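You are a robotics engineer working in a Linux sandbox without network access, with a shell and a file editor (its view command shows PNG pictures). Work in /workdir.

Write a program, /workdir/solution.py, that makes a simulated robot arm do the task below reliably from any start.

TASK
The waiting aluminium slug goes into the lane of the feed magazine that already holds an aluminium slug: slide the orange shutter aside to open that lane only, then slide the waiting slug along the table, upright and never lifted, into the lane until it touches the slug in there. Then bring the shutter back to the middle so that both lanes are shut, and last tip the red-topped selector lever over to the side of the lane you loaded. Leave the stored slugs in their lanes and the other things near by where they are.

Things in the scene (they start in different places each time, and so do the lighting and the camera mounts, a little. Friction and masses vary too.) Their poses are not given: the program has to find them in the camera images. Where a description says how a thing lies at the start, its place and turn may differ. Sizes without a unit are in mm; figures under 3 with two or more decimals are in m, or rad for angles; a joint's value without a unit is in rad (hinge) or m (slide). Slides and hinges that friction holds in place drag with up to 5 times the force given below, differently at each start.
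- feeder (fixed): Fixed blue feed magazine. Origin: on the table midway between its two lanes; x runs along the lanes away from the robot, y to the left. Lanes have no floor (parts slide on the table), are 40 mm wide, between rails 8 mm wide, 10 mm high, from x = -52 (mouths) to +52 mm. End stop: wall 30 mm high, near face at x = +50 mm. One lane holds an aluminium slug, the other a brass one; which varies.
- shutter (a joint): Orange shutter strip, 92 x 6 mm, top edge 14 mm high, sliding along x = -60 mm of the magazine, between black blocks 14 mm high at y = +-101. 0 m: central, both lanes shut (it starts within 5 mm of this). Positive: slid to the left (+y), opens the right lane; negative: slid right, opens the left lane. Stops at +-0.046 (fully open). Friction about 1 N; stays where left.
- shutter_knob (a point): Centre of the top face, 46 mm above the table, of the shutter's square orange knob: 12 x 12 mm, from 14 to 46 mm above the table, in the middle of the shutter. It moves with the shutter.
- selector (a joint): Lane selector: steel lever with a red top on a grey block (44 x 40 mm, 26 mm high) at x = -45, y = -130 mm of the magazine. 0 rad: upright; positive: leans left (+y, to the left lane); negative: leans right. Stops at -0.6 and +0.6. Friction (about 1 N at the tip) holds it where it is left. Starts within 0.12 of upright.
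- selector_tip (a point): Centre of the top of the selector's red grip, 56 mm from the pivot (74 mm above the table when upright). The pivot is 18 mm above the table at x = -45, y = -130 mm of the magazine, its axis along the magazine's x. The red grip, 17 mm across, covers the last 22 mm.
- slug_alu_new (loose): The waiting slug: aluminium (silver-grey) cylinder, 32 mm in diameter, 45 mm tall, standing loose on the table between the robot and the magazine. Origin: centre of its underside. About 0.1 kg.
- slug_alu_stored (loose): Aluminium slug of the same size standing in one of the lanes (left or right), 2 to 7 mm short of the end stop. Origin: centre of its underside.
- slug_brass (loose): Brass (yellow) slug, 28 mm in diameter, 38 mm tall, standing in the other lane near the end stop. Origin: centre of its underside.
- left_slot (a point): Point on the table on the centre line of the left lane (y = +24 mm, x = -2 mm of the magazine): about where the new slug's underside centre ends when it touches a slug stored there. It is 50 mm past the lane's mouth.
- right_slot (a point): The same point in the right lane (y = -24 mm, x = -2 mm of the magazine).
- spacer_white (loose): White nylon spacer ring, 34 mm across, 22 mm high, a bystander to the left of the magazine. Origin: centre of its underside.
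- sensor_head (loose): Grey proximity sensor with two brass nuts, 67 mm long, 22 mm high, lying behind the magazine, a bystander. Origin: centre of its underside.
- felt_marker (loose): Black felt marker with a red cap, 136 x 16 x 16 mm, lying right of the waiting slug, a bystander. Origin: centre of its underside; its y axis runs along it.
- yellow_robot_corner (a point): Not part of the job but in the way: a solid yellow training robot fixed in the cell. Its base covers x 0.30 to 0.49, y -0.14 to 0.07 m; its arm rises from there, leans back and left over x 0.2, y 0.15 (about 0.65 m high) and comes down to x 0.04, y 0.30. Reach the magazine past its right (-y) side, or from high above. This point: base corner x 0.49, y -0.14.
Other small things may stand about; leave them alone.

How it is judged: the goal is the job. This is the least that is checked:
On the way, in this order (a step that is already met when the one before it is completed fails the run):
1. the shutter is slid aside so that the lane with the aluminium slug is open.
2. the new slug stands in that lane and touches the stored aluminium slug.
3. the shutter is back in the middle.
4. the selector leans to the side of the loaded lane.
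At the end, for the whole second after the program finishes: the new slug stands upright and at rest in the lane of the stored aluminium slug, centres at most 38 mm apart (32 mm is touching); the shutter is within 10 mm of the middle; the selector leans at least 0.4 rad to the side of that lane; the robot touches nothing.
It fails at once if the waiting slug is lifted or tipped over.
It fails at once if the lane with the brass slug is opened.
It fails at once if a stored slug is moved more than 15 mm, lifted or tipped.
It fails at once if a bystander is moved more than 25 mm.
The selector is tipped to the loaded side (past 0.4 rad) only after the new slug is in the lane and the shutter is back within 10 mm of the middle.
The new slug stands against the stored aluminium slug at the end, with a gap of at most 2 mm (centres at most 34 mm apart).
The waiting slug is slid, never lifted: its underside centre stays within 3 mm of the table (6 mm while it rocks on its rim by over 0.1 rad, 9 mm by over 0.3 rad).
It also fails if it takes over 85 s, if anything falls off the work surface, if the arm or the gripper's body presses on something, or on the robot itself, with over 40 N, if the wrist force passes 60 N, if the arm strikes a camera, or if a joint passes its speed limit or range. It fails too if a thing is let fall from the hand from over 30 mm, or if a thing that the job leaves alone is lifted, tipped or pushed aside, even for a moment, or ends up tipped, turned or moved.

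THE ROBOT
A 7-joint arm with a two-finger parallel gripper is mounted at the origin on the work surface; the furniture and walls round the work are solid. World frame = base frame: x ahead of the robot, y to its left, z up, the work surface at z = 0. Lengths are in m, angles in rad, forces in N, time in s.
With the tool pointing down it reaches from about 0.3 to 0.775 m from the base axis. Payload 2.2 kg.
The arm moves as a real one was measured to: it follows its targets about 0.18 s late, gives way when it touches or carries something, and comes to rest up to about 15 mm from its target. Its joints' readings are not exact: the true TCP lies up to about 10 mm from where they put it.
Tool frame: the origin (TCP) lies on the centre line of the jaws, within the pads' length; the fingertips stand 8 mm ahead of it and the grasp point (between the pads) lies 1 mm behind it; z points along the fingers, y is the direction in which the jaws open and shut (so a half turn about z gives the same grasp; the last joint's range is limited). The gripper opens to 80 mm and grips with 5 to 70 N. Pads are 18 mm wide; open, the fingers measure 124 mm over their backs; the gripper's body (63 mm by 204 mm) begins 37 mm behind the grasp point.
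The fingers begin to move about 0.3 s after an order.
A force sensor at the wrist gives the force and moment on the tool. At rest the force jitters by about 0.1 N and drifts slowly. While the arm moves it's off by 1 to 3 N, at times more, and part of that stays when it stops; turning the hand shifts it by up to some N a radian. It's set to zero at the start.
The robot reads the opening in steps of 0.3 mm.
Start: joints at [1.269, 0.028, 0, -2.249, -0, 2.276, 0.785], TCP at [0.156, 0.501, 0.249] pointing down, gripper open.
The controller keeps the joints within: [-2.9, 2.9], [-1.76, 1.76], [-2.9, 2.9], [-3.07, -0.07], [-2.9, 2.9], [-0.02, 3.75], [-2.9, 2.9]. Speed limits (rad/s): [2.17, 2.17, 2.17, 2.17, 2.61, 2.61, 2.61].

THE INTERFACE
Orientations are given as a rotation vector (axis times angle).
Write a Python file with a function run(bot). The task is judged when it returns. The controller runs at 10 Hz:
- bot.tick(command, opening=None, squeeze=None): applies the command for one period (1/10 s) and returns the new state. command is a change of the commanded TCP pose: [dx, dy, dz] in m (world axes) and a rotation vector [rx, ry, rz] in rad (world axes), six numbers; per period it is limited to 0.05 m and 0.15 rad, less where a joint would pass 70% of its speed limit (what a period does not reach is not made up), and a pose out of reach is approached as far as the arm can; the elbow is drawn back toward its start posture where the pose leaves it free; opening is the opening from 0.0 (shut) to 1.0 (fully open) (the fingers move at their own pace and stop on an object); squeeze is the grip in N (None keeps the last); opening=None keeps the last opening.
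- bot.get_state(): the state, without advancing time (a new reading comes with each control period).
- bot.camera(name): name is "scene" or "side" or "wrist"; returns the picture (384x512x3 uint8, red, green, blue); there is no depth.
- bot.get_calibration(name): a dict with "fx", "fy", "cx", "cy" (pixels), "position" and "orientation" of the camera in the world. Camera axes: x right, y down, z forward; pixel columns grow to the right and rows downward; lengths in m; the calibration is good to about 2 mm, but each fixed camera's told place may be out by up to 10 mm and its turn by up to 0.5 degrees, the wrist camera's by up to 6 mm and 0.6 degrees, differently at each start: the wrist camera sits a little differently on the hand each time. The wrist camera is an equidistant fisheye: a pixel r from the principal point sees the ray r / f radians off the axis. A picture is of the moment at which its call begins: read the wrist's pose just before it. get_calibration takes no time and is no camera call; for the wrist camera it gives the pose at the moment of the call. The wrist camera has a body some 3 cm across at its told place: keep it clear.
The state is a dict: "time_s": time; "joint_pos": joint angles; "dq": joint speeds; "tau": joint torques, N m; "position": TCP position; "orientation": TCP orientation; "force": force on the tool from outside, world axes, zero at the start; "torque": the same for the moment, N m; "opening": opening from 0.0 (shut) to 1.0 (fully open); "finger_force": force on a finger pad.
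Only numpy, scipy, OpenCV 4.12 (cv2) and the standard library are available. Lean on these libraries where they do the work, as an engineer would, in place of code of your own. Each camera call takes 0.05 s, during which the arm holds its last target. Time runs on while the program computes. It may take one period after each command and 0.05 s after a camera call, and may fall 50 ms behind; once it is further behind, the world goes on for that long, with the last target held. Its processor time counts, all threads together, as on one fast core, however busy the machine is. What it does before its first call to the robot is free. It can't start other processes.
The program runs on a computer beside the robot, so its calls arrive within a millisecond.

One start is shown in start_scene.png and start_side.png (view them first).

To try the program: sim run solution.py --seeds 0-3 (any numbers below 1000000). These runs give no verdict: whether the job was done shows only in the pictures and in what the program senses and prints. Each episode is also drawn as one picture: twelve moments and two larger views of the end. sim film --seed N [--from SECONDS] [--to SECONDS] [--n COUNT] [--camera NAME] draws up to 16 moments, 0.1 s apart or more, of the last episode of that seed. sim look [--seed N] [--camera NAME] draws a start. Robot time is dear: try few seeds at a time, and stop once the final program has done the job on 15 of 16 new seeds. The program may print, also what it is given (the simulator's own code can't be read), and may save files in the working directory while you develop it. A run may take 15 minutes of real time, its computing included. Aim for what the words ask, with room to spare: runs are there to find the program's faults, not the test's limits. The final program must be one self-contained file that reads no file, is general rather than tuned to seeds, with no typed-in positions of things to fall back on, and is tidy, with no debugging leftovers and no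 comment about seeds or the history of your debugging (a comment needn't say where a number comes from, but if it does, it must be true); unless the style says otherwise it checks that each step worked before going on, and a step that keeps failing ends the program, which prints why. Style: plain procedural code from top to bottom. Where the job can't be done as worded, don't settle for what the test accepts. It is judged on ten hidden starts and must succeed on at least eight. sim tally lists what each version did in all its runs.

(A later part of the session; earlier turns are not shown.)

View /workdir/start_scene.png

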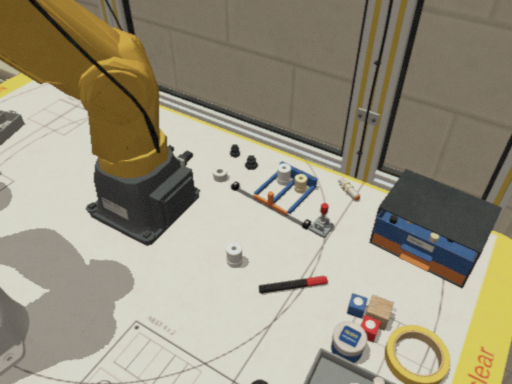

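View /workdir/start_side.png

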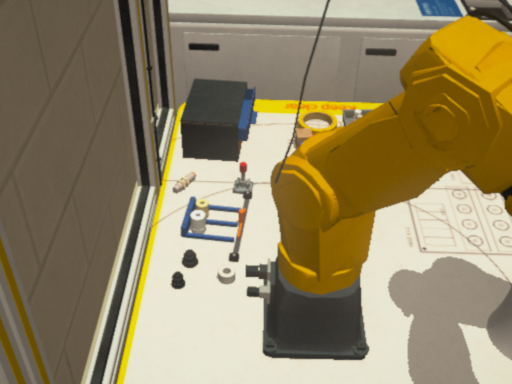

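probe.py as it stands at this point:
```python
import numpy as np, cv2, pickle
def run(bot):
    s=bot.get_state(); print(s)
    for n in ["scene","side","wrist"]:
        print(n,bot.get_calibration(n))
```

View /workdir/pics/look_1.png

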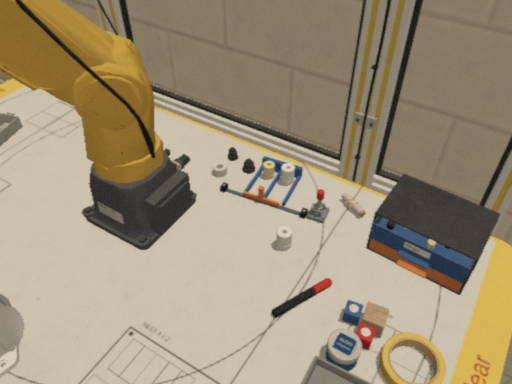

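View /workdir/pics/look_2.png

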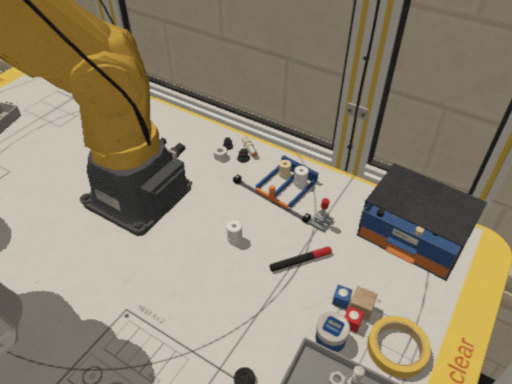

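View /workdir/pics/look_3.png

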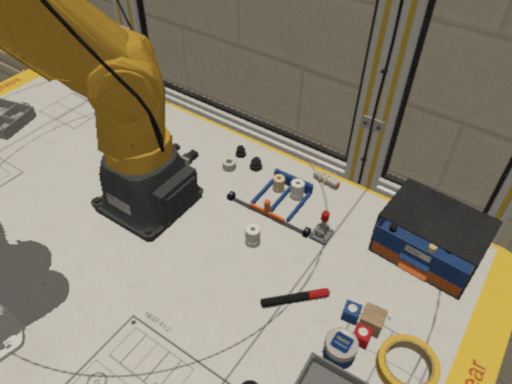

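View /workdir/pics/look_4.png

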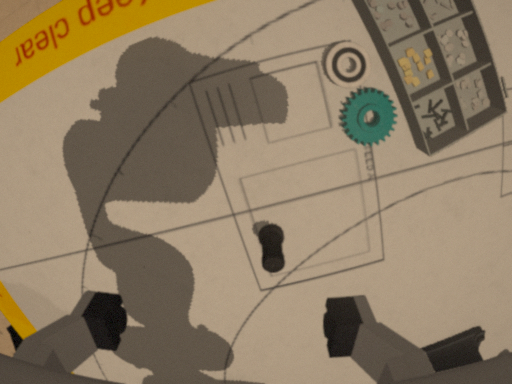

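```bash
cd /workdir; sim film --seed 0 --n 2; sim look --seed 1 --camera side; sim look --seed 1 --camera foo; sim run probe.py --seeds 0 --film | tail -3;  ls -R . 
```

```text
picture: /workdir/pics/part_0_0.png
picture: /workdir/pics/look_5.png
    side {'fx': 626.1795779560754, 'fy': 626.1795779560754, 'cx': 257.9603582706951, 'cy': 198.84182165356265, 'position': array([0.48853363, 0.74058397, 0.92574023]), 'orientation': array([-0.00734862,  2.83995408, -1.32001565])}
    wrist {'fx': 320.43776040295995, 'fy': 320.43776040295995, 'cx': 255.48114820735861, 'cy': 193.23708040401624, 'position': array([0.19116193, 0.57971279, 0.33409361]), 'orientation': array([ 2.72216295, -0.41460812, -0.08163167])}
1 run
.:
pics
probe.py
start_scene.png
start_side.png

./pics:
look_1.png
look_2.png
look_3.png
look_4.png
look_5.png
part_0_0.png
refused: cameras: scene, side, wrist
```

View /workdir/pics/part_0_0.png

View /workdir/pics/look_5.png

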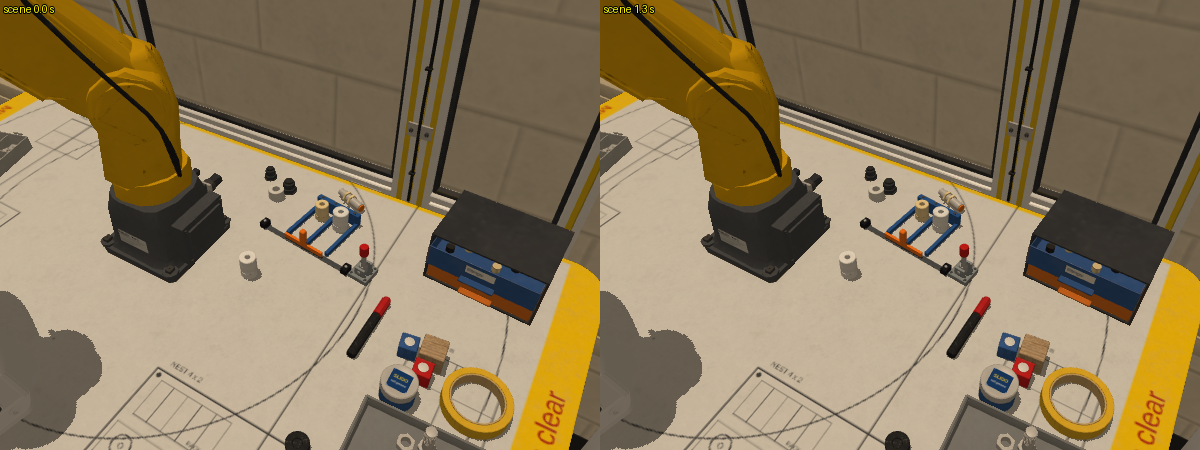

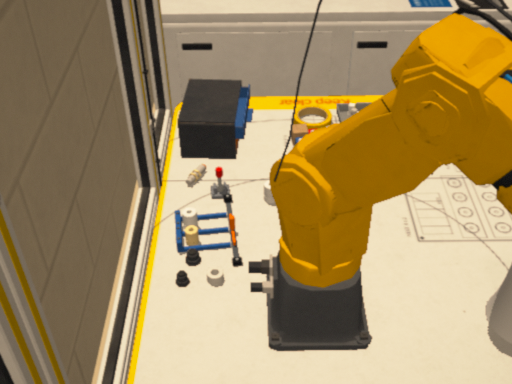

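```bash
cd /workdir; mkdir -p dev data; cat > dev/kin.py <<'E'
import numpy as np
from scipy.spatial.transform import Rotation as Rot
DH=[(0,.333,0),(0,0,-np.pi/2),(0,.316,np.pi/2),(.0825,0,np.pi/2),(-.0825,.384,-np.pi/2),(0,0,np.pi/2),(.088,0,np.pi/2)]
def frames(q):
    T=np.eye(4);out=[]
    for (a,d,al),t in zip(DH,q):
        ca,sa,c,s=np.cos(al),np.sin(al),np.cos(t),np.sin(t)
        T=T@np.array([[c,-s,0,a],[s*ca,c*ca,-sa,-d*sa],[s*sa,c*sa,ca,d*ca],[0,0,0,1]]);out.append(T)
    E=np.eye(4);E[:3,:3]=Rot.from_rotvec([0,0,-np.pi/4]).as_matrix();E[2,3]=.107+.1034
    out.append(T@E);return out
def ray(c,uv,fish=False):
    x=(np.array(uv,float)-[c['cx'],c['cy']])/c['fx']
    if fish:
        r=np.linalg.norm(x);d=np.r_[x/r*np.sin(r),np.cos(r)]
    else: d=np.r_[x,1]
    d=Rot.from_rotvec(c['orientation']).apply(d);return d/np.linalg.norm(d)
def onplane(c,uv,z,fish=False):
    d=ray(c,uv,fish);return c['position']+d*(z-c['position'][2])/d[2]
def proj(c,P,fish=False):
    p=Rot.from_rotvec(c['orientation']).inv().apply(np.atleast_2d(P)-c['position'])
    if fish:
        r=np.hypot(p[:,0],p[:,1]);k=np.arctan2(r,p[:,2])/r
    else: k=1/p[:,2]
    return p[:,:2]*k[:,None]*c['fx']+[c['cx'],c['cy']]
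E
cat > probe.py <<'E'
import numpy as np, pickle, os
def run(bot):
    D={n:(bot.get_calibration(n),bot.camera(n)) for n in ["scene","side","wrist"]}
    D['state']=bot.get_state()
    k=len([f for f in os.listdir('data') if f.startswith('start')])
    pickle.dump(D,open('data/start_%d.pkl'%int(abs(D['scene'][0]['position'][0])*1e6),'wb'))
E
sim run probe.py --seeds 0-11 | tail -3; ls data
python3 - <<'E'
import sys;sys.path.insert(0,'dev')
from kin import *
q=[ 1.26885597e+00,  2.64451884e-02,  1.19564411e-04, -2.24803502e+00,0,  2.27617876e+00,  7.85421588e-01]
F=frames(q)
for f in F: print(f[:3,3].round(4))
print(Rot.from_matrix(F[-1][:3,:3]).as_rotvec())
R=F[-1][:3,:3]
print(R.T@(np.array([0.19116193, 0.57971279, 0.33409361])-F[-1][:3,3]), (R.T@Rot.from_rotvec([ 2.72216295, -0.41460812, -0.08163167]).as_matrix()).round(3))
E
```

```text
seed 11: ran (1.45 s)
  peaks (forces smoothed over 0.04 s; joint_speed as a share of its limit): {'wrist_N': 0.06, 'joint_speed': 0.0}
12 run
start_104801.pkl
start_110711.pkl
start_110747.pkl
start_117371.pkl
start_118018.pkl
start_118226.pkl
start_119801.pkl
start_86133.pkl
start_86899.pkl
start_93832.pkl
start_95989.pkl
start_99893.pkl
[0.    0.    0.333]
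[0.    0.    0.333]
[0.0025 0.008  0.6489]
[0.027  0.0867 0.6467]
[0.1299 0.4172 0.4612]
[0.1299 0.4172 0.4612]
[0.1561 0.5013 0.4613]
[0.1562 0.5016 0.2509]
[-2.52936986e+00 -1.86159788e+00 -2.14515348e-03]
[ 0.08512375  0.01019383 -0.08304797] [[-0.    -0.924 -0.383]
 [ 1.    -0.     0.   ]
 [-0.    -0.383  0.924]]
```

```bash
cd /workdir; cat > dev/top.py <<'E'
import sys,glob,pickle,cv2;sys.path.insert(0,'dev')
from kin import *
def top(c,im,z=0.0,x0=.25,x1=.85,y0=-.6,y1=0.05,res=.0015,fish=False):
    xs=np.arange(x1,x0,-res);ys=np.arange(y1,y0,-res)
    X,Y=np.meshgrid(xs,ys,indexing='ij')
    uv=proj(c,np.c_[X.ravel(),Y.ravel(),np.full(X.size,z)],fish).astype('f4').reshape(*X.shape,2)
    o=cv2.remap(im,uv[...,0],uv[...,1],cv2.INTER_CUBIC)[...,::-1].copy()
    for x in np.arange(.3,.85,.1): cv2.line(o,(0,int((x1-x)/res)),(999,int((x1-x)/res)),(0,255,0));cv2.putText(o,'%.1f'%x,(0,int((x1-x)/res)),0,.4,(0,0,255))
    for y in np.arange(-.5,.05,.1): cv2.line(o,(int((y1-y)/res),0),(int((y1-y)/res),999),(0,255,0));cv2.putText(o,'%.1f'%y,(int((y1-y)/res),10),0,.4,(0,0,255))
    return o
if __name__=='__main__':
    ims=[top(*pickle.load(open(f,'rb'))['scene']) for f in sorted(glob.glob('data/start*'))]
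    cv2.imwrite('pics/t.png',np.vstack([np.hstack(ims[i:i+4]) for i in (0,4,8)]))
E
python3 dev/top.py
```

View /workdir/pics/t.png

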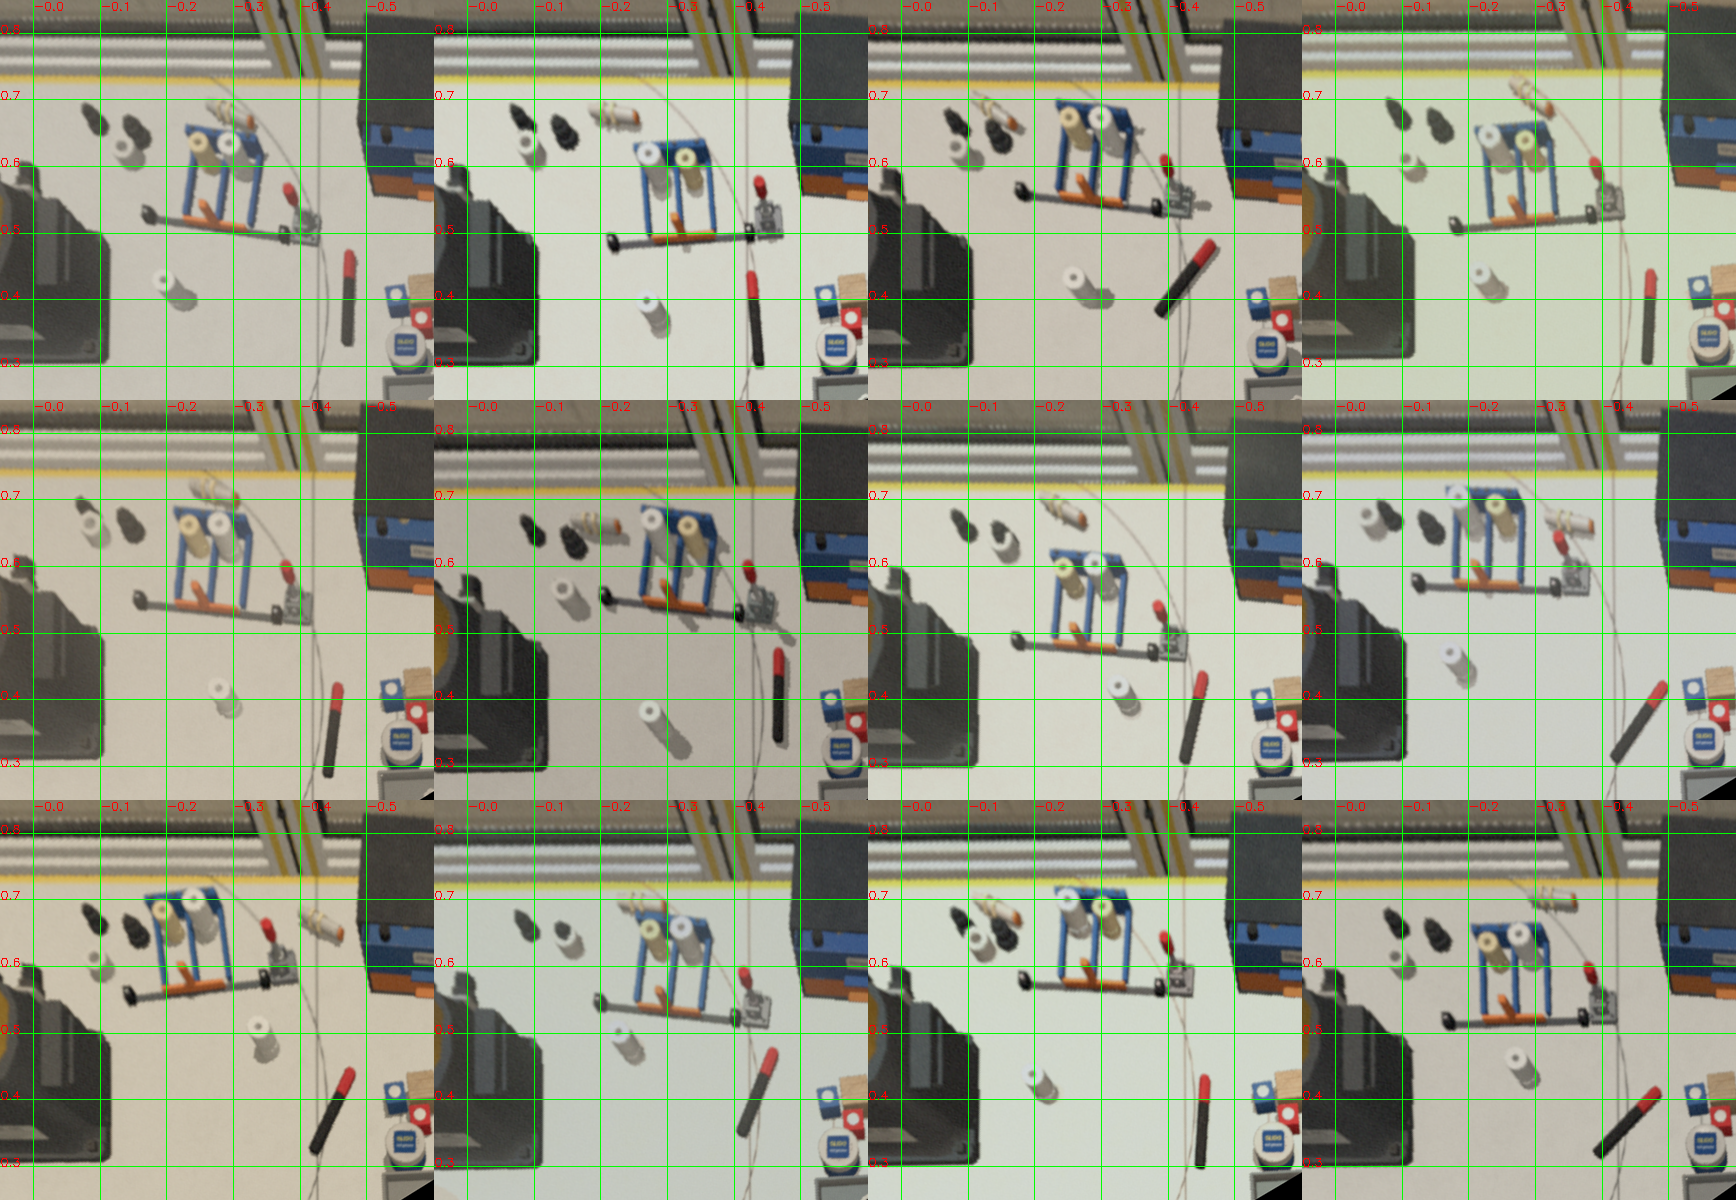

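```bash
cd /workdir; cat > probe.py <<'E'
import numpy as np, pickle, os
from scipy.spatial.transform import Rotation as Rot
DH=[(0,.333,0),(0,0,-np.pi/2),(0,.316,np.pi/2),(.0825,0,np.pi/2),(-.0825,.384,-np.pi/2),(0,0,np.pi/2),(.088,0,np.pi/2)]
def fk(q):
    T=np.eye(4)
    for (a,d,al),t in zip(DH,q):
        ca,sa,c,s=np.cos(al),np.sin(al),np.cos(t),np.sin(t)
        T=T@np.array([[c,-s,0,a],[s*ca,c*ca,-sa,-d*sa],[s*sa,c*sa,ca,d*ca],[0,0,0,1]])
    E=np.eye(4);E[:3,:3]=Rot.from_rotvec([0,0,-np.pi/4]).as_matrix();E[2,3]=.2112
    T=T@E;return T[:3,3],Rot.from_matrix(T[:3,:3])
def run(bot):
    log=[];pics=[]
    s=bot.get_state();C=[s['position'].copy(),Rot.from_rotvec(s['orientation'])]
    def go(p,R):
        s=bot.tick(np.r_[p-C[0],(R*C[1].inv()).as_rotvec()]);C[0]=p;C[1]=R
        log.append((p,R.as_rotvec(),s));return s
    def snap(names=("wrist","scene","side")):
        D={'state':bot.get_state()}
        for n in names: D[n]=(bot.get_calibration(n),bot.camera(n))
        pics.append(D);s=D['state'];print(round(s['time_s'],1),s['joint_pos'].round(2),s['position'].round(3),(s['position']-C[0]).round(4),s['force'].round(1))
    def jm(a,b,n):
        for i in range(1,n+1):
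            u=i/n;u=u*u*(3-2*u);go(*fk(np.array(a)*(1-u)+np.array(b)*u))
        for i in range(5):go(*C)
        snap()
    def lm(p,R,n):
        p0,R0=C;w=(R*R0.inv()).as_rotvec()
        for i in range(1,n+1):
            u=i/n;u=u*u*(3-2*u);go(p0+(np.array(p)-p0)*u,Rot.from_rotvec(w*u)*R0)
        for i in range(8):go(*C)
        snap()
    down=lambda a:Rot.from_rotvec([0,0,a])*Rot.from_rotvec([np.pi,0,0])
    q=s['joint_pos']
    for q1,n in [(1.27,30),(.9,8),(.5,8),(.1,8),(-.3,8),(-.75,8)]:
        b=[q1,-.55,0,-1.55,0,1.5,.785];jm(q,b,n);q=b
    lm([.40,-.40,.5],down(-.75),20)
    lm([.42,-.40,.3],down(-.75),15)
    lm([.47,-.36,.25],down(0),15)
    lm([.5,-.33,.18],down(0),15)
    lm([.52,-.33,.18],down(-1.57),25)
    pickle.dump((log,pics),open('data/sweep.pkl','wb'))
E
sim run probe.py --seeds 0; ls pics
```

```text
seed 0: ran (25.95 s)
  peaks (forces smoothed over 0.04 s; joint_speed as a share of its limit): {'wrist_N': 1.26, 'joint_speed': 0.35}
  printed:
    3.5 [ 1.27 -0.55  0.   -1.57 -0.    1.51  0.79] [0.108 0.348 0.774] [ 0.001   0.0021 -0.0049] [0.1 0.2 0.1]
    5.0 [ 1.07 -0.55 -0.09 -1.57 -0.08  1.51  0.83] [0.229 0.286 0.774] [ 0.0038  0.002  -0.0057] [0.1 0.2 0.2]
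    6.4 [ 0.75 -0.56 -0.12 -1.56 -0.13  1.5   0.86] [0.322 0.174 0.775] [ 0.0043 -0.     -0.0047] [0.2 0.  0.1]
    7.8 [ 0.39 -0.56 -0.13 -1.56 -0.15  1.5   0.88] [0.364 0.034 0.775] [ 0.0036 -0.0017 -0.0042] [ 0.6 -0.2  0.4]
    9.3 [ 0.   -0.56 -0.14 -1.56 -0.16  1.5   0.89] [ 0.348 -0.11   0.775] [ 0.0024 -0.0026 -0.004 ] [ 0.4 -0.6  0.2]
    10.8 [-0.42 -0.57 -0.15 -1.56 -0.18  1.5   0.9 ] [ 0.265 -0.249  0.776] [ 0.0004 -0.0024 -0.0032] [ 0.3 -0.9  0.6]
    13.7 [-0.67  0.01 -0.11 -1.62 -0.02  1.63  0.78] [ 0.397 -0.397  0.498] [-0.0034  0.003  -0.0022] [ 0.2 -0.7 -0. ]
    16.1 [-0.71  0.13 -0.05 -1.97 -0.02  2.09  0.78] [ 0.42  -0.401  0.303] [-0.0002 -0.0015  0.0028] [ 0.4 -0.8  0.1]
    18.6 [-0.71  0.21  0.06 -1.99 -0.02  2.19  0.17] [ 0.47  -0.359  0.255] [0.0003 0.0007 0.0045] [ 0.3 -0.4  0.3]
    21.1 [-0.63  0.33  0.05 -2.01 -0.02  2.34  0.2 ] [ 0.5   -0.331  0.184] [ 0.0003 -0.0005  0.0042] [ 0.5 -0.4  0.2]
    24.5 [-0.46  0.36 -0.11 -1.98  0.05  2.34  1.74] [ 0.514 -0.326  0.182] [-0.0065  0.0037  0.0024] [-0.2 -1.2  0. ]
seed 0 drawn, picture: /workdir/pics/film_15_0.png
1 run
film_15_0.png
look_1.png
look_2.png
look_3.png
look_4.png
look_5.png
part_0_0.png
t.png
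```

View /workdir/pics/film_15_0.png

```bash
cd /workdir; python3 - <<'E'
import pickle,cv2,numpy as np
log,P=pickle.load(open('data/sweep.pkl','rb'))
for n in ['wrist','side','scene']:
    ims=[p[n][1][...,::-1] for p in P]+[P[0][n][1]*0]
    cv2.imwrite('pics/%s.png'%n,np.vstack([np.hstack(ims[i:i+4]) for i in (0,4,8)]))
E
```

View /workdir/pics/wrist.png

View /workdir/pics/side.png

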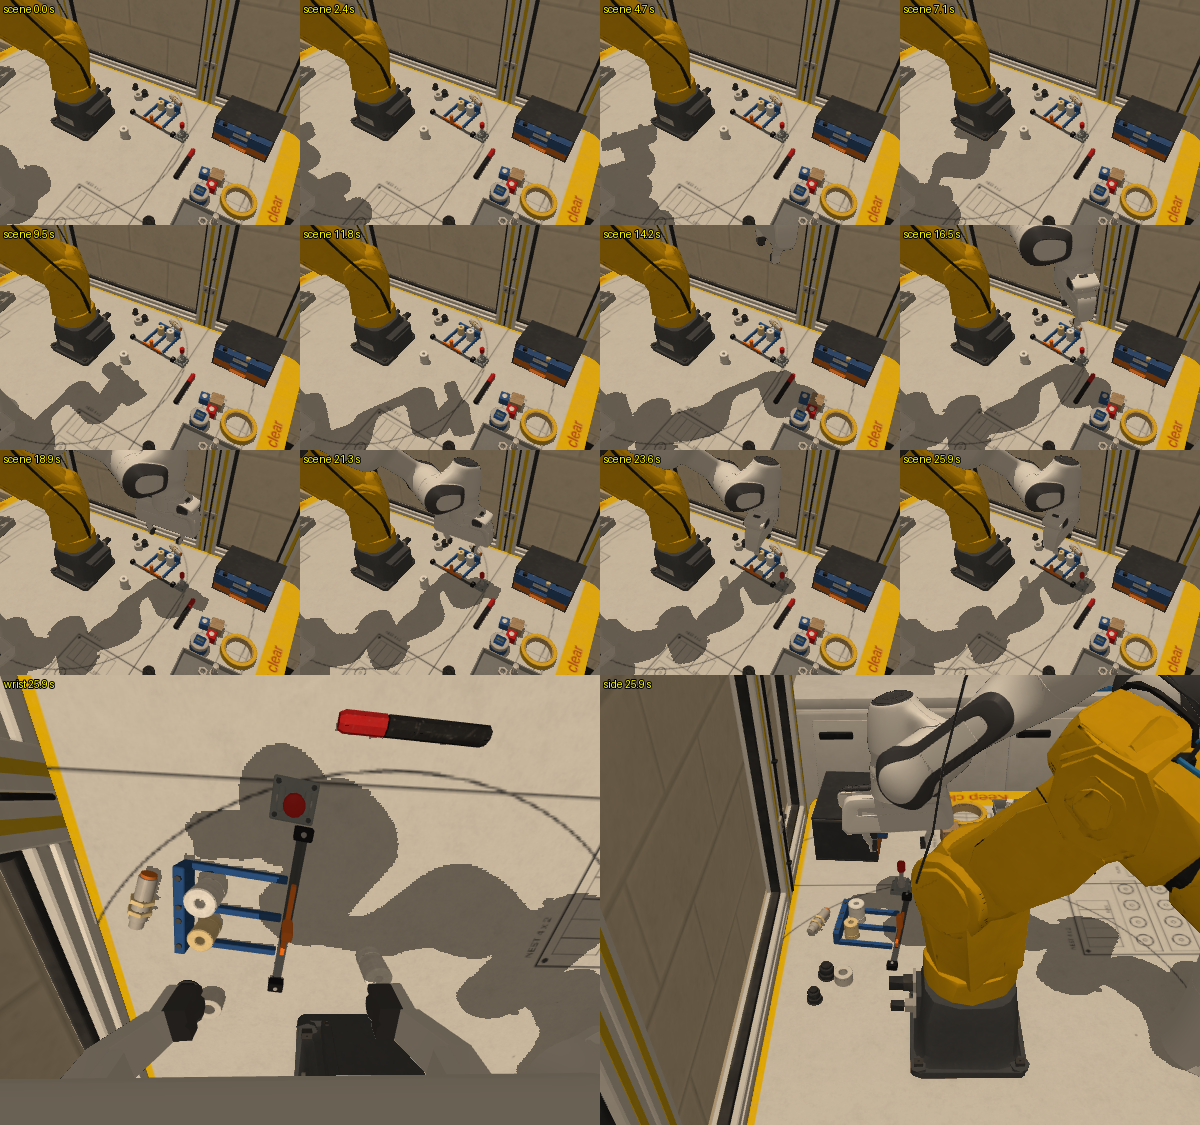

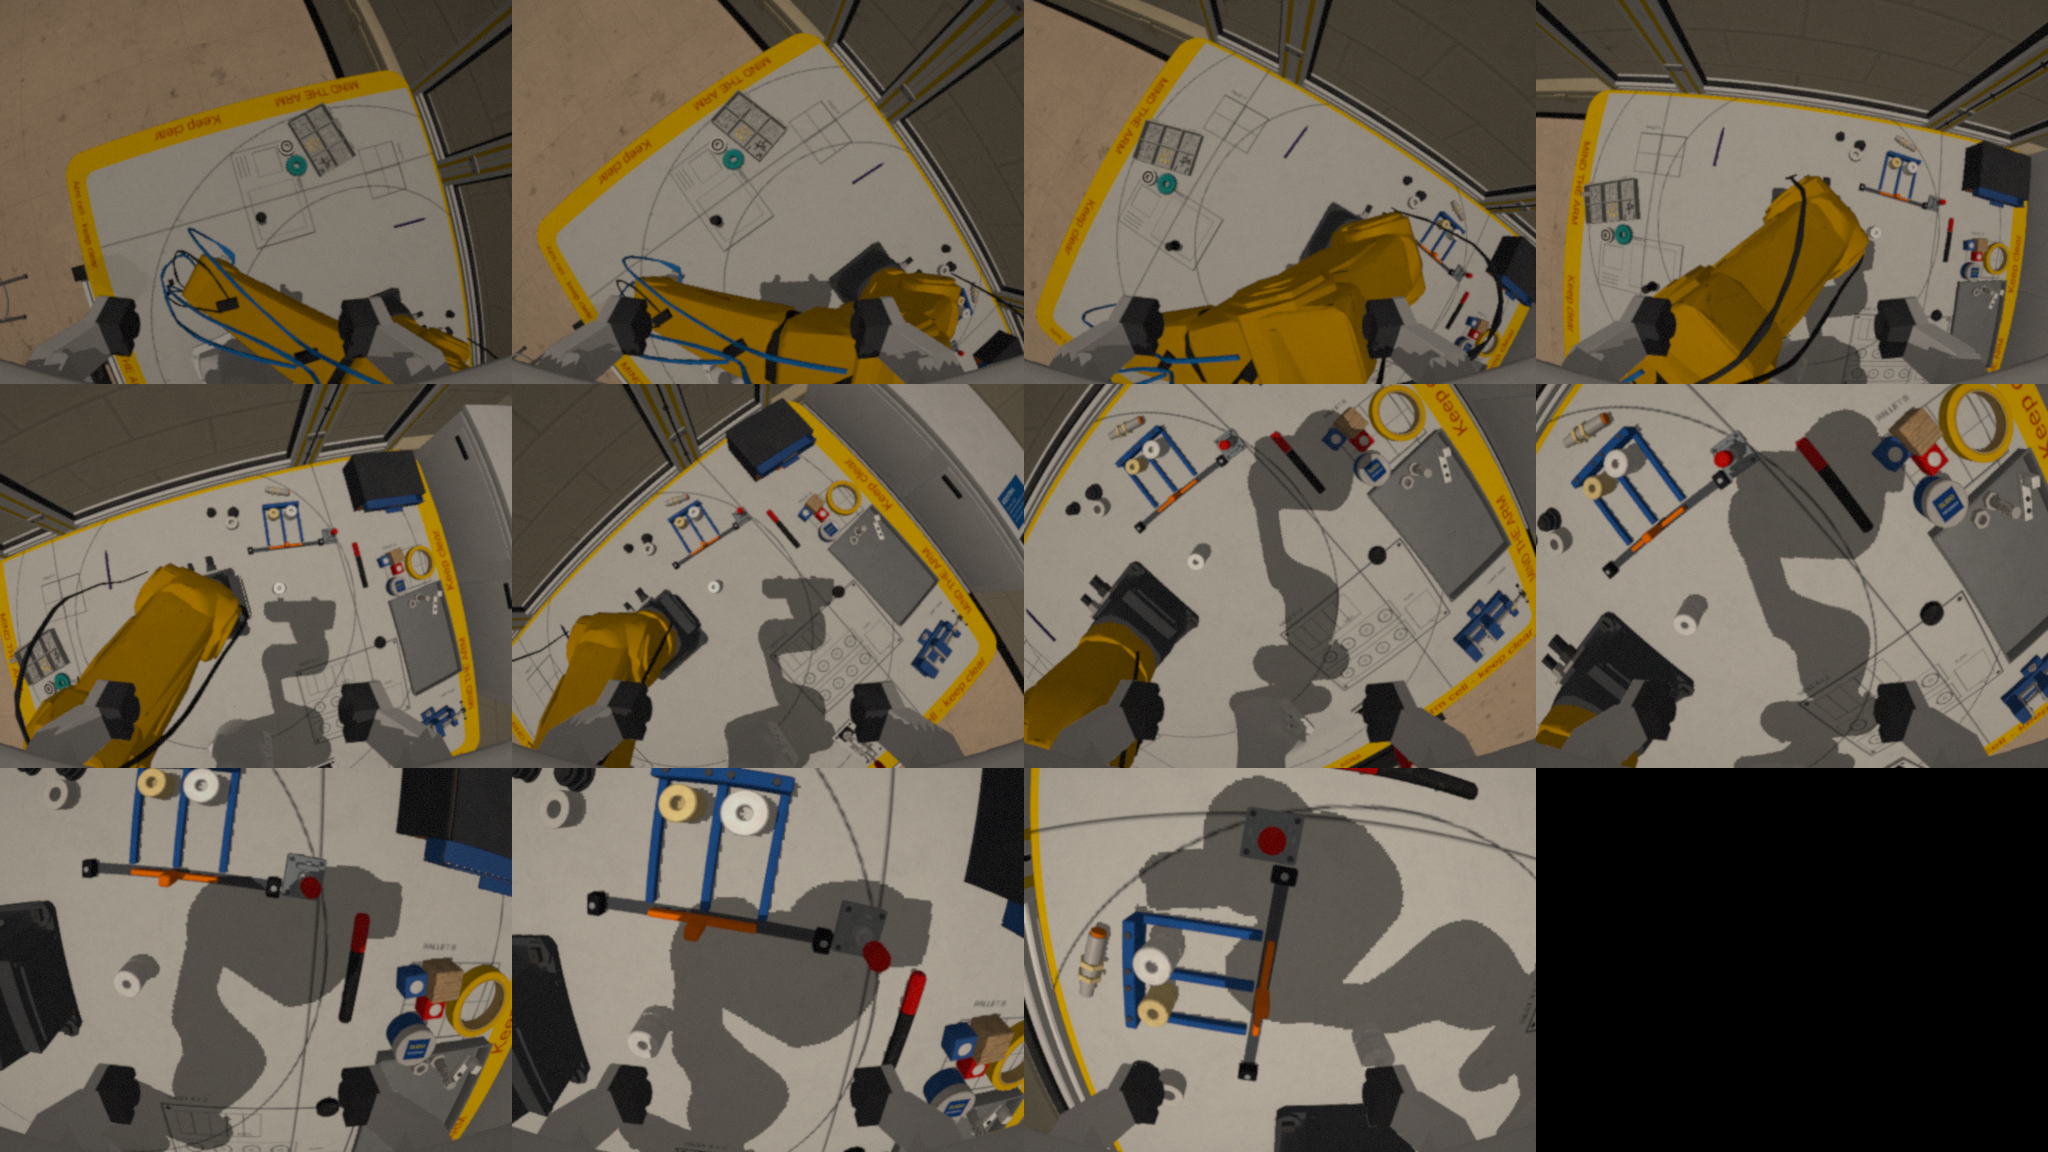

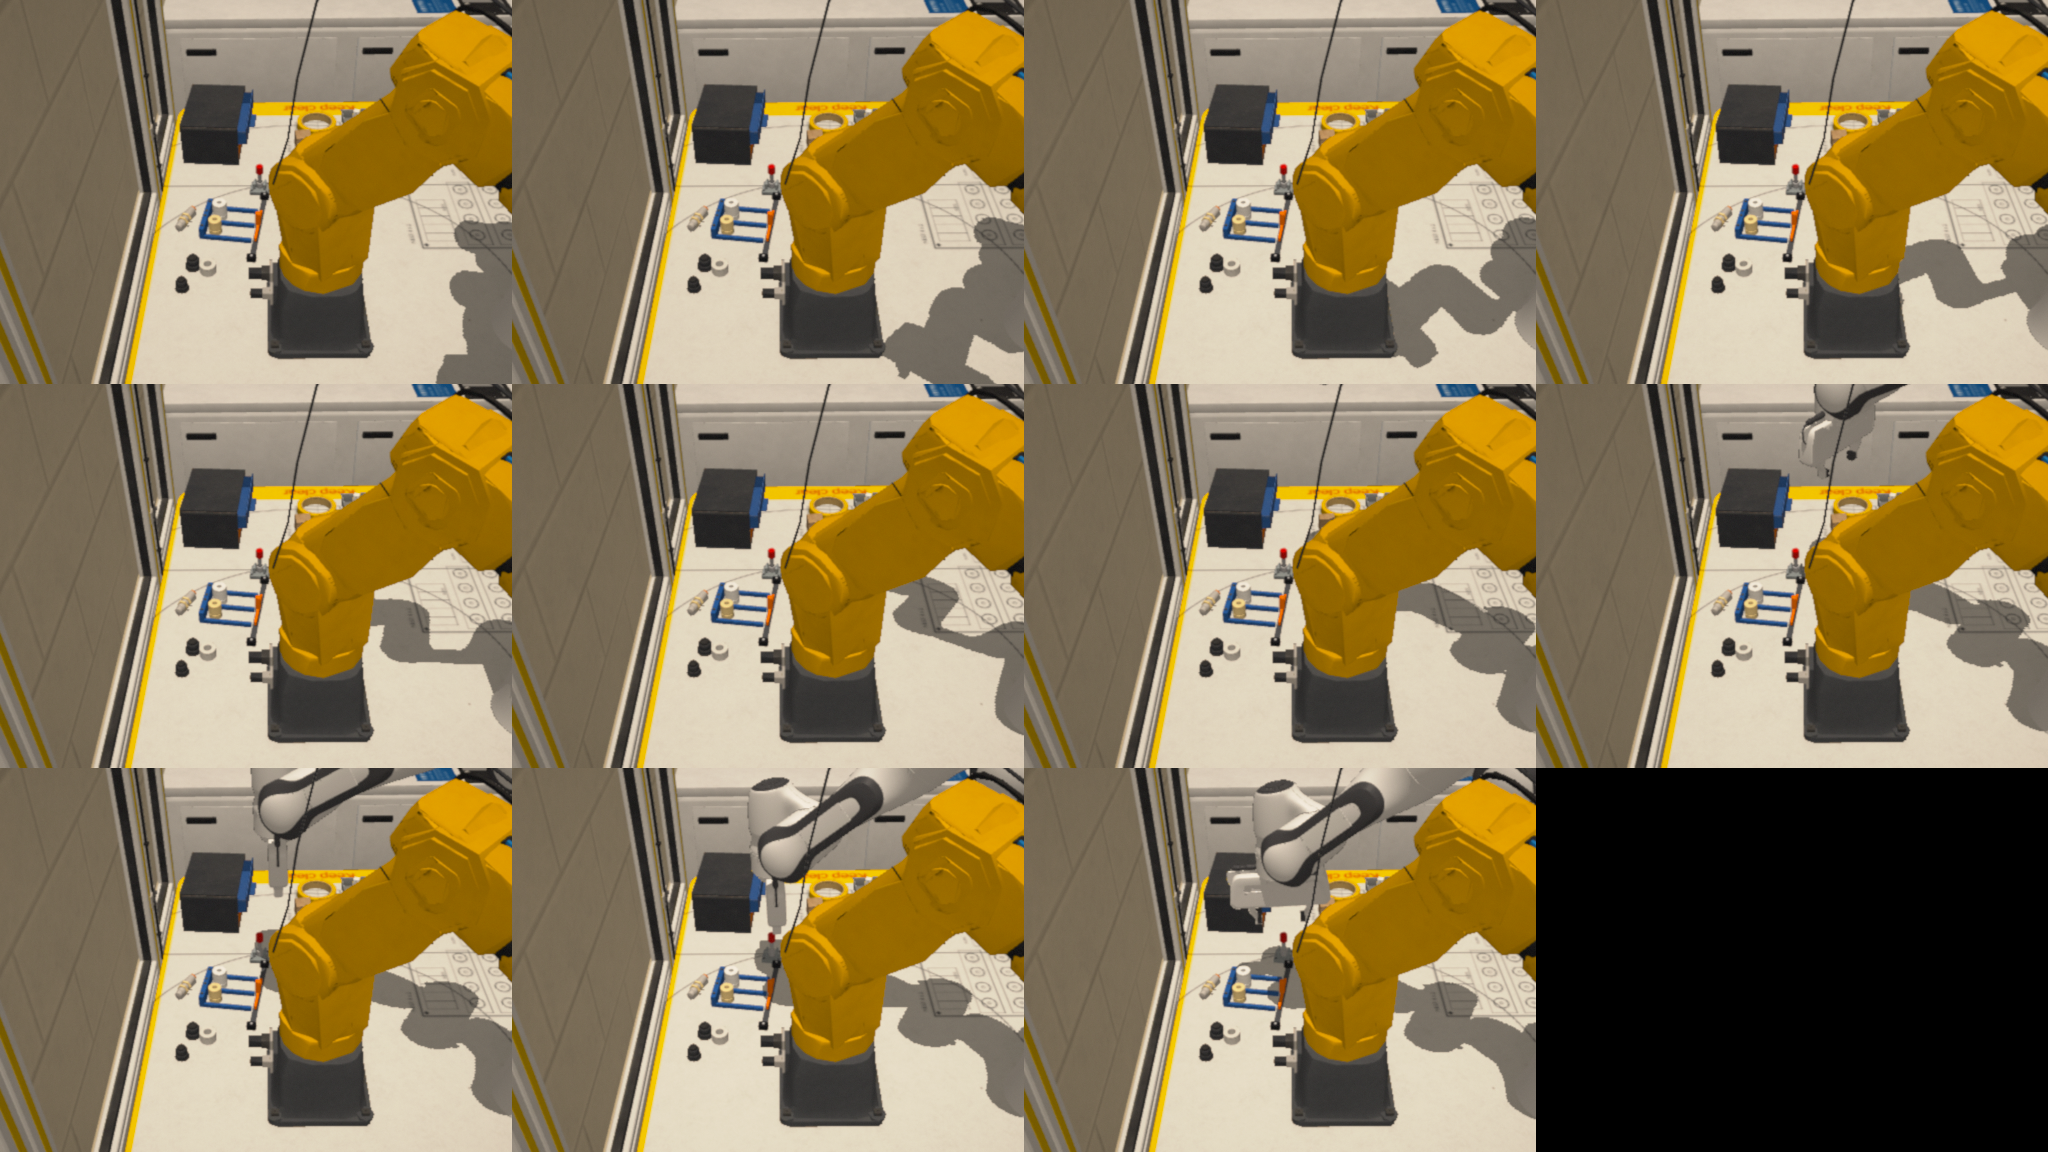

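```bash
cd /workdir; cat > dev/carve.py <<'E'
import sys,glob,pickle,cv2;sys.path.insert(0,'dev')
from kin import *
log,P=pickle.load(open('data/sweep.pkl','rb'))
views=[(p['wrist'],True) for p in P]+[(P[0]['scene'],False),(P[0]['side'],False)]
r=.005
G=np.stack(np.meshgrid(np.arange(-.1,.56,r),np.arange(-.2,.45,r),np.arange(0.005,.75,r),indexing='ij'),-1);sh=G.shape[:3];G=G.reshape(-1,3)
keep=np.ones(len(G),bool);seen=np.zeros(len(G),int)
ms=[]
for (c,im),f in views:
    h=cv2.cvtColor(cv2.GaussianBlur(im,(3,3),0),cv2.COLOR_RGB2HSV)
    m=((h[...,1]>150)|(h[...,2]<(62 if f else 95))).astype('u1')
    m=cv2.morphologyEx(m,cv2.MORPH_CLOSE,np.ones((5,5)));m=cv2.morphologyEx(m,cv2.MORPH_OPEN,np.ones((7,7)))
    if f:
        cv2.fillPoly(m,[np.array([[0,345],[75,290],[135,290],[135,355],[90,384],[0,384]]),np.array([[512,345],[390,290],[325,290],[325,355],[380,384],[512,384]])],2);m[372:]=2
    ms.append(np.where(m[...,None]>0,im[...,::-1],255).astype('u1'))
    uv=np.round(proj(c,G,f)).astype(int);ok=(uv[:,0]>=0)&(uv[:,0]<512)&(uv[:,1]>=0)&(uv[:,1]<384)
    v=np.full(len(G),2);v[ok]=m[uv[ok,1],uv[ok,0]]
    keep&=v>0;seen+=v==1
K=(keep&(seen>=4));V=G[K];np.save('data/yellow.npy',V)
for z in np.arange(.01,.72,.03):
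    s=V[(abs(V[:,2]-z)<.003)&(V[:,0]>.15)&(V[:,0]<.52)]
    if len(s):print(round(z,2),len(s),s.min(0)[:2].round(3),s.max(0)[:2].round(3))
K=K.reshape(sh);ims=[]
for z in [.03,.07,.11,.15,.19,.23,.27,.31,.35,.39,.45,.5,.55,.6,.65]:
    a=cv2.resize(K[::-1,::-1,int(z/r)-1].astype('u1')*255,None,fx=3,fy=3,interpolation=0);a=cv2.cvtColor(a,8)
    for x in np.arange(0,.55,.1):cv2.line(a,(0,int((.56-x)*600)),(999,int((.56-x)*600)),(0,155,0))
    for y in np.arange(-.1,.45,.1):cv2.line(a,(int((.45-y)*600),0),(int((.45-y)*600),999),(0,155,0) if abs(y)>.01 else (0,0,255))
    cv2.putText(a,str(z),(5,20),0,.6,(0,255,255));ims.append(a)
cv2.imwrite('pics/t.png',np.vstack([np.hstack(ims[i:i+5]) for i in (0,5,10)]))
E
python3 dev/carve.py
```

View /workdir/pics/t.png

```text
0.01 1056 [ 0.335 -0.115] [0.5  0.08]
0.04 1105 [ 0.335 -0.115] [0.5   0.085]
0.07 1029 [ 0.335 -0.115] [0.495 0.09 ]
0.1 864 [ 0.33  -0.115] [0.47  0.085]
0.13 732 [ 0.33 -0.12] [0.47 0.08]
0.16 650 [ 0.33 -0.12] [0.465 0.08 ]
0.19 649 [ 0.325 -0.12 ] [0.46 0.08]
0.22 675 [ 0.325 -0.12 ] [0.465 0.08 ]
0.25 711 [ 0.15 -0.12] [0.47 0.2 ]
0.28 811 [ 0.15 -0.12] [0.485 0.21 ]
0.31 964 [ 0.15 -0.12] [0.485 0.22 ]
0.34 1032 [ 0.15 -0.11] [0.475 0.215]
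0.37 1100 [ 0.15 -0.1 ] [0.465 0.205]
0.4 1064 [ 0.15 -0.09] [0.45  0.205]
0.43 1037 [ 0.15  -0.075] [0.425 0.21 ]
0.46 837 [ 0.155 -0.025] [0.415 0.215]
0.49 427 [ 0.18 -0.01] [0.4   0.165]
0.52 147 [0.205 0.025] [0.375 0.16 ]
0.55 64 [0.215 0.025] [0.27 0.16]
0.58 26 [0.225 0.03 ] [0.275 0.155]
0.61 7 [0.24  0.035] [0.28 0.15]
```

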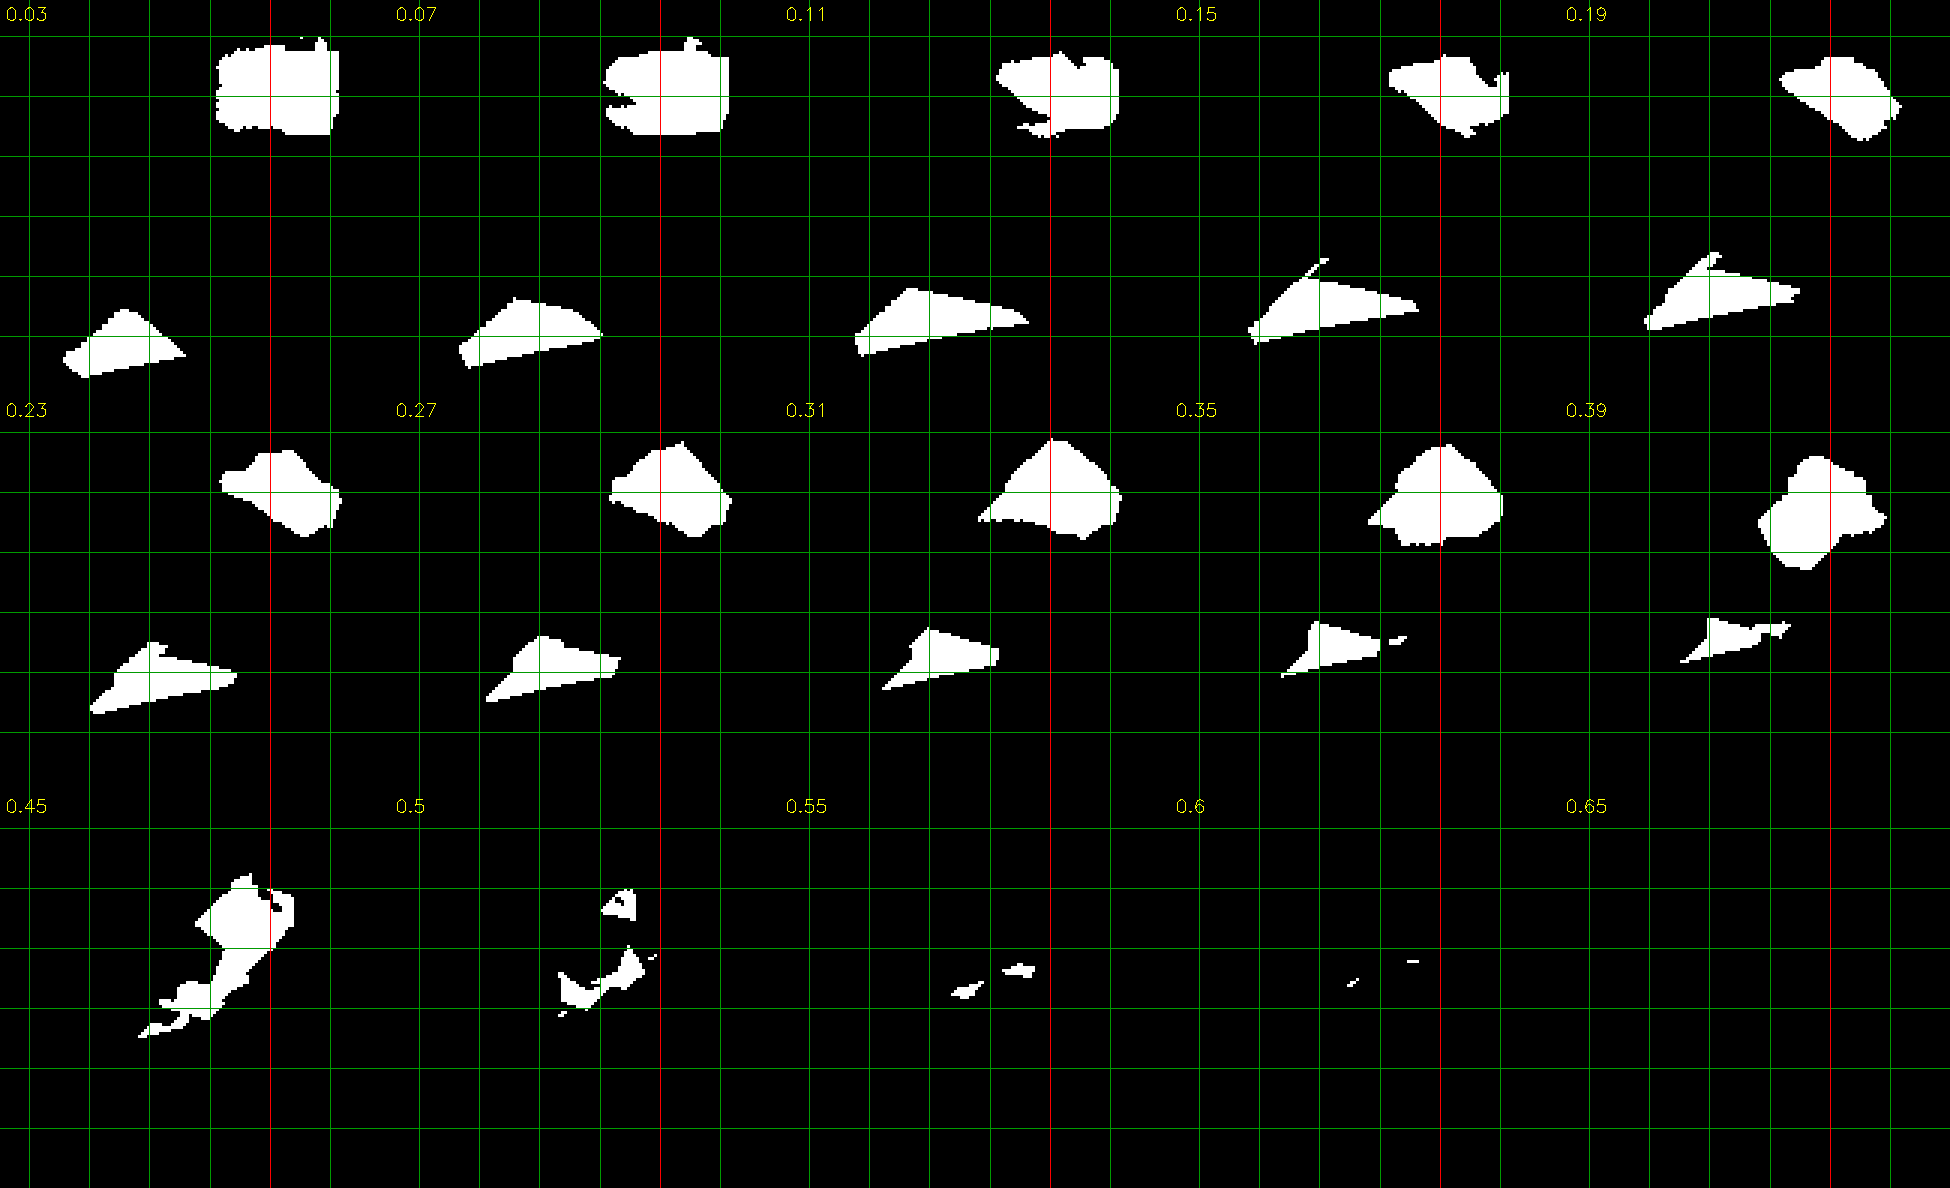

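```bash
cd /workdir; cat > dev/arm.py <<'E'
from kin import *
def spheres(q):
    F=frames(q);S=[]
    def seg(i,a,b,ra,rb,n=6):
        for u in np.linspace(0,1,n):
            p=np.array(a)*(1-u)+np.array(b)*u;S.append(np.r_[(F[i]@np.r_[p,1])[:3],ra*(1-u)+rb*u,i])
    seg(2,[0,0,-.2],[0,0,-.06],.06,.06,3)
    seg(3,[0,0,-.06],[0,0,.06],.062,.062,3)
    seg(4,[0,0,-.33],[0,0,-.22],.06,.06,3)
    seg(4,[0,.05,-.2],[0,.09,-.08],.04,.035,4)
    seg(4,[0,.08,0],[0,0,0],.052,.055,3)
    seg(6,[0,0,-.04],[0,0,.08],.046,.046,4)
    seg(7,[0,-.075,-.065],[0,.075,-.065],.032,.032,7)
    seg(7,[0,-.075,-.09],[0,.075,-.09],.032,.032,7)
    seg(7,[.085,.01,-.083],[.04,.01,-.1],.02,.02,3)
    return np.array(S)
E
python3 - <<'E'
import sys,pickle,cv2;sys.path.insert(0,'dev')
from arm import *
log,P=pickle.load(open('data/sweep.pkl','rb'))
o=[]
for n in ['scene','side']:
  r=[]
  for k in (9,10):
    c,im=P[k][n];im=cv2.resize(im[...,::-1],None,fx=2,fy=2,interpolation=2)
    for s in spheres(P[k]['state']['joint_pos']):
        uv=proj(c,s[:3])[0]*2;d=Rot.from_rotvec(c['orientation']).inv().apply(s[:3]-c['position'])[2]
        cv2.circle(im,tuple(uv.astype(int)),int(2*c['fx']*s[3]/d),(0,255,0))
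    r.append(im[:500])
  o.append(np.hstack(r))
cv2.imwrite('pics/t.png',np.vstack(o))
E
```

View /workdir/pics/t.png

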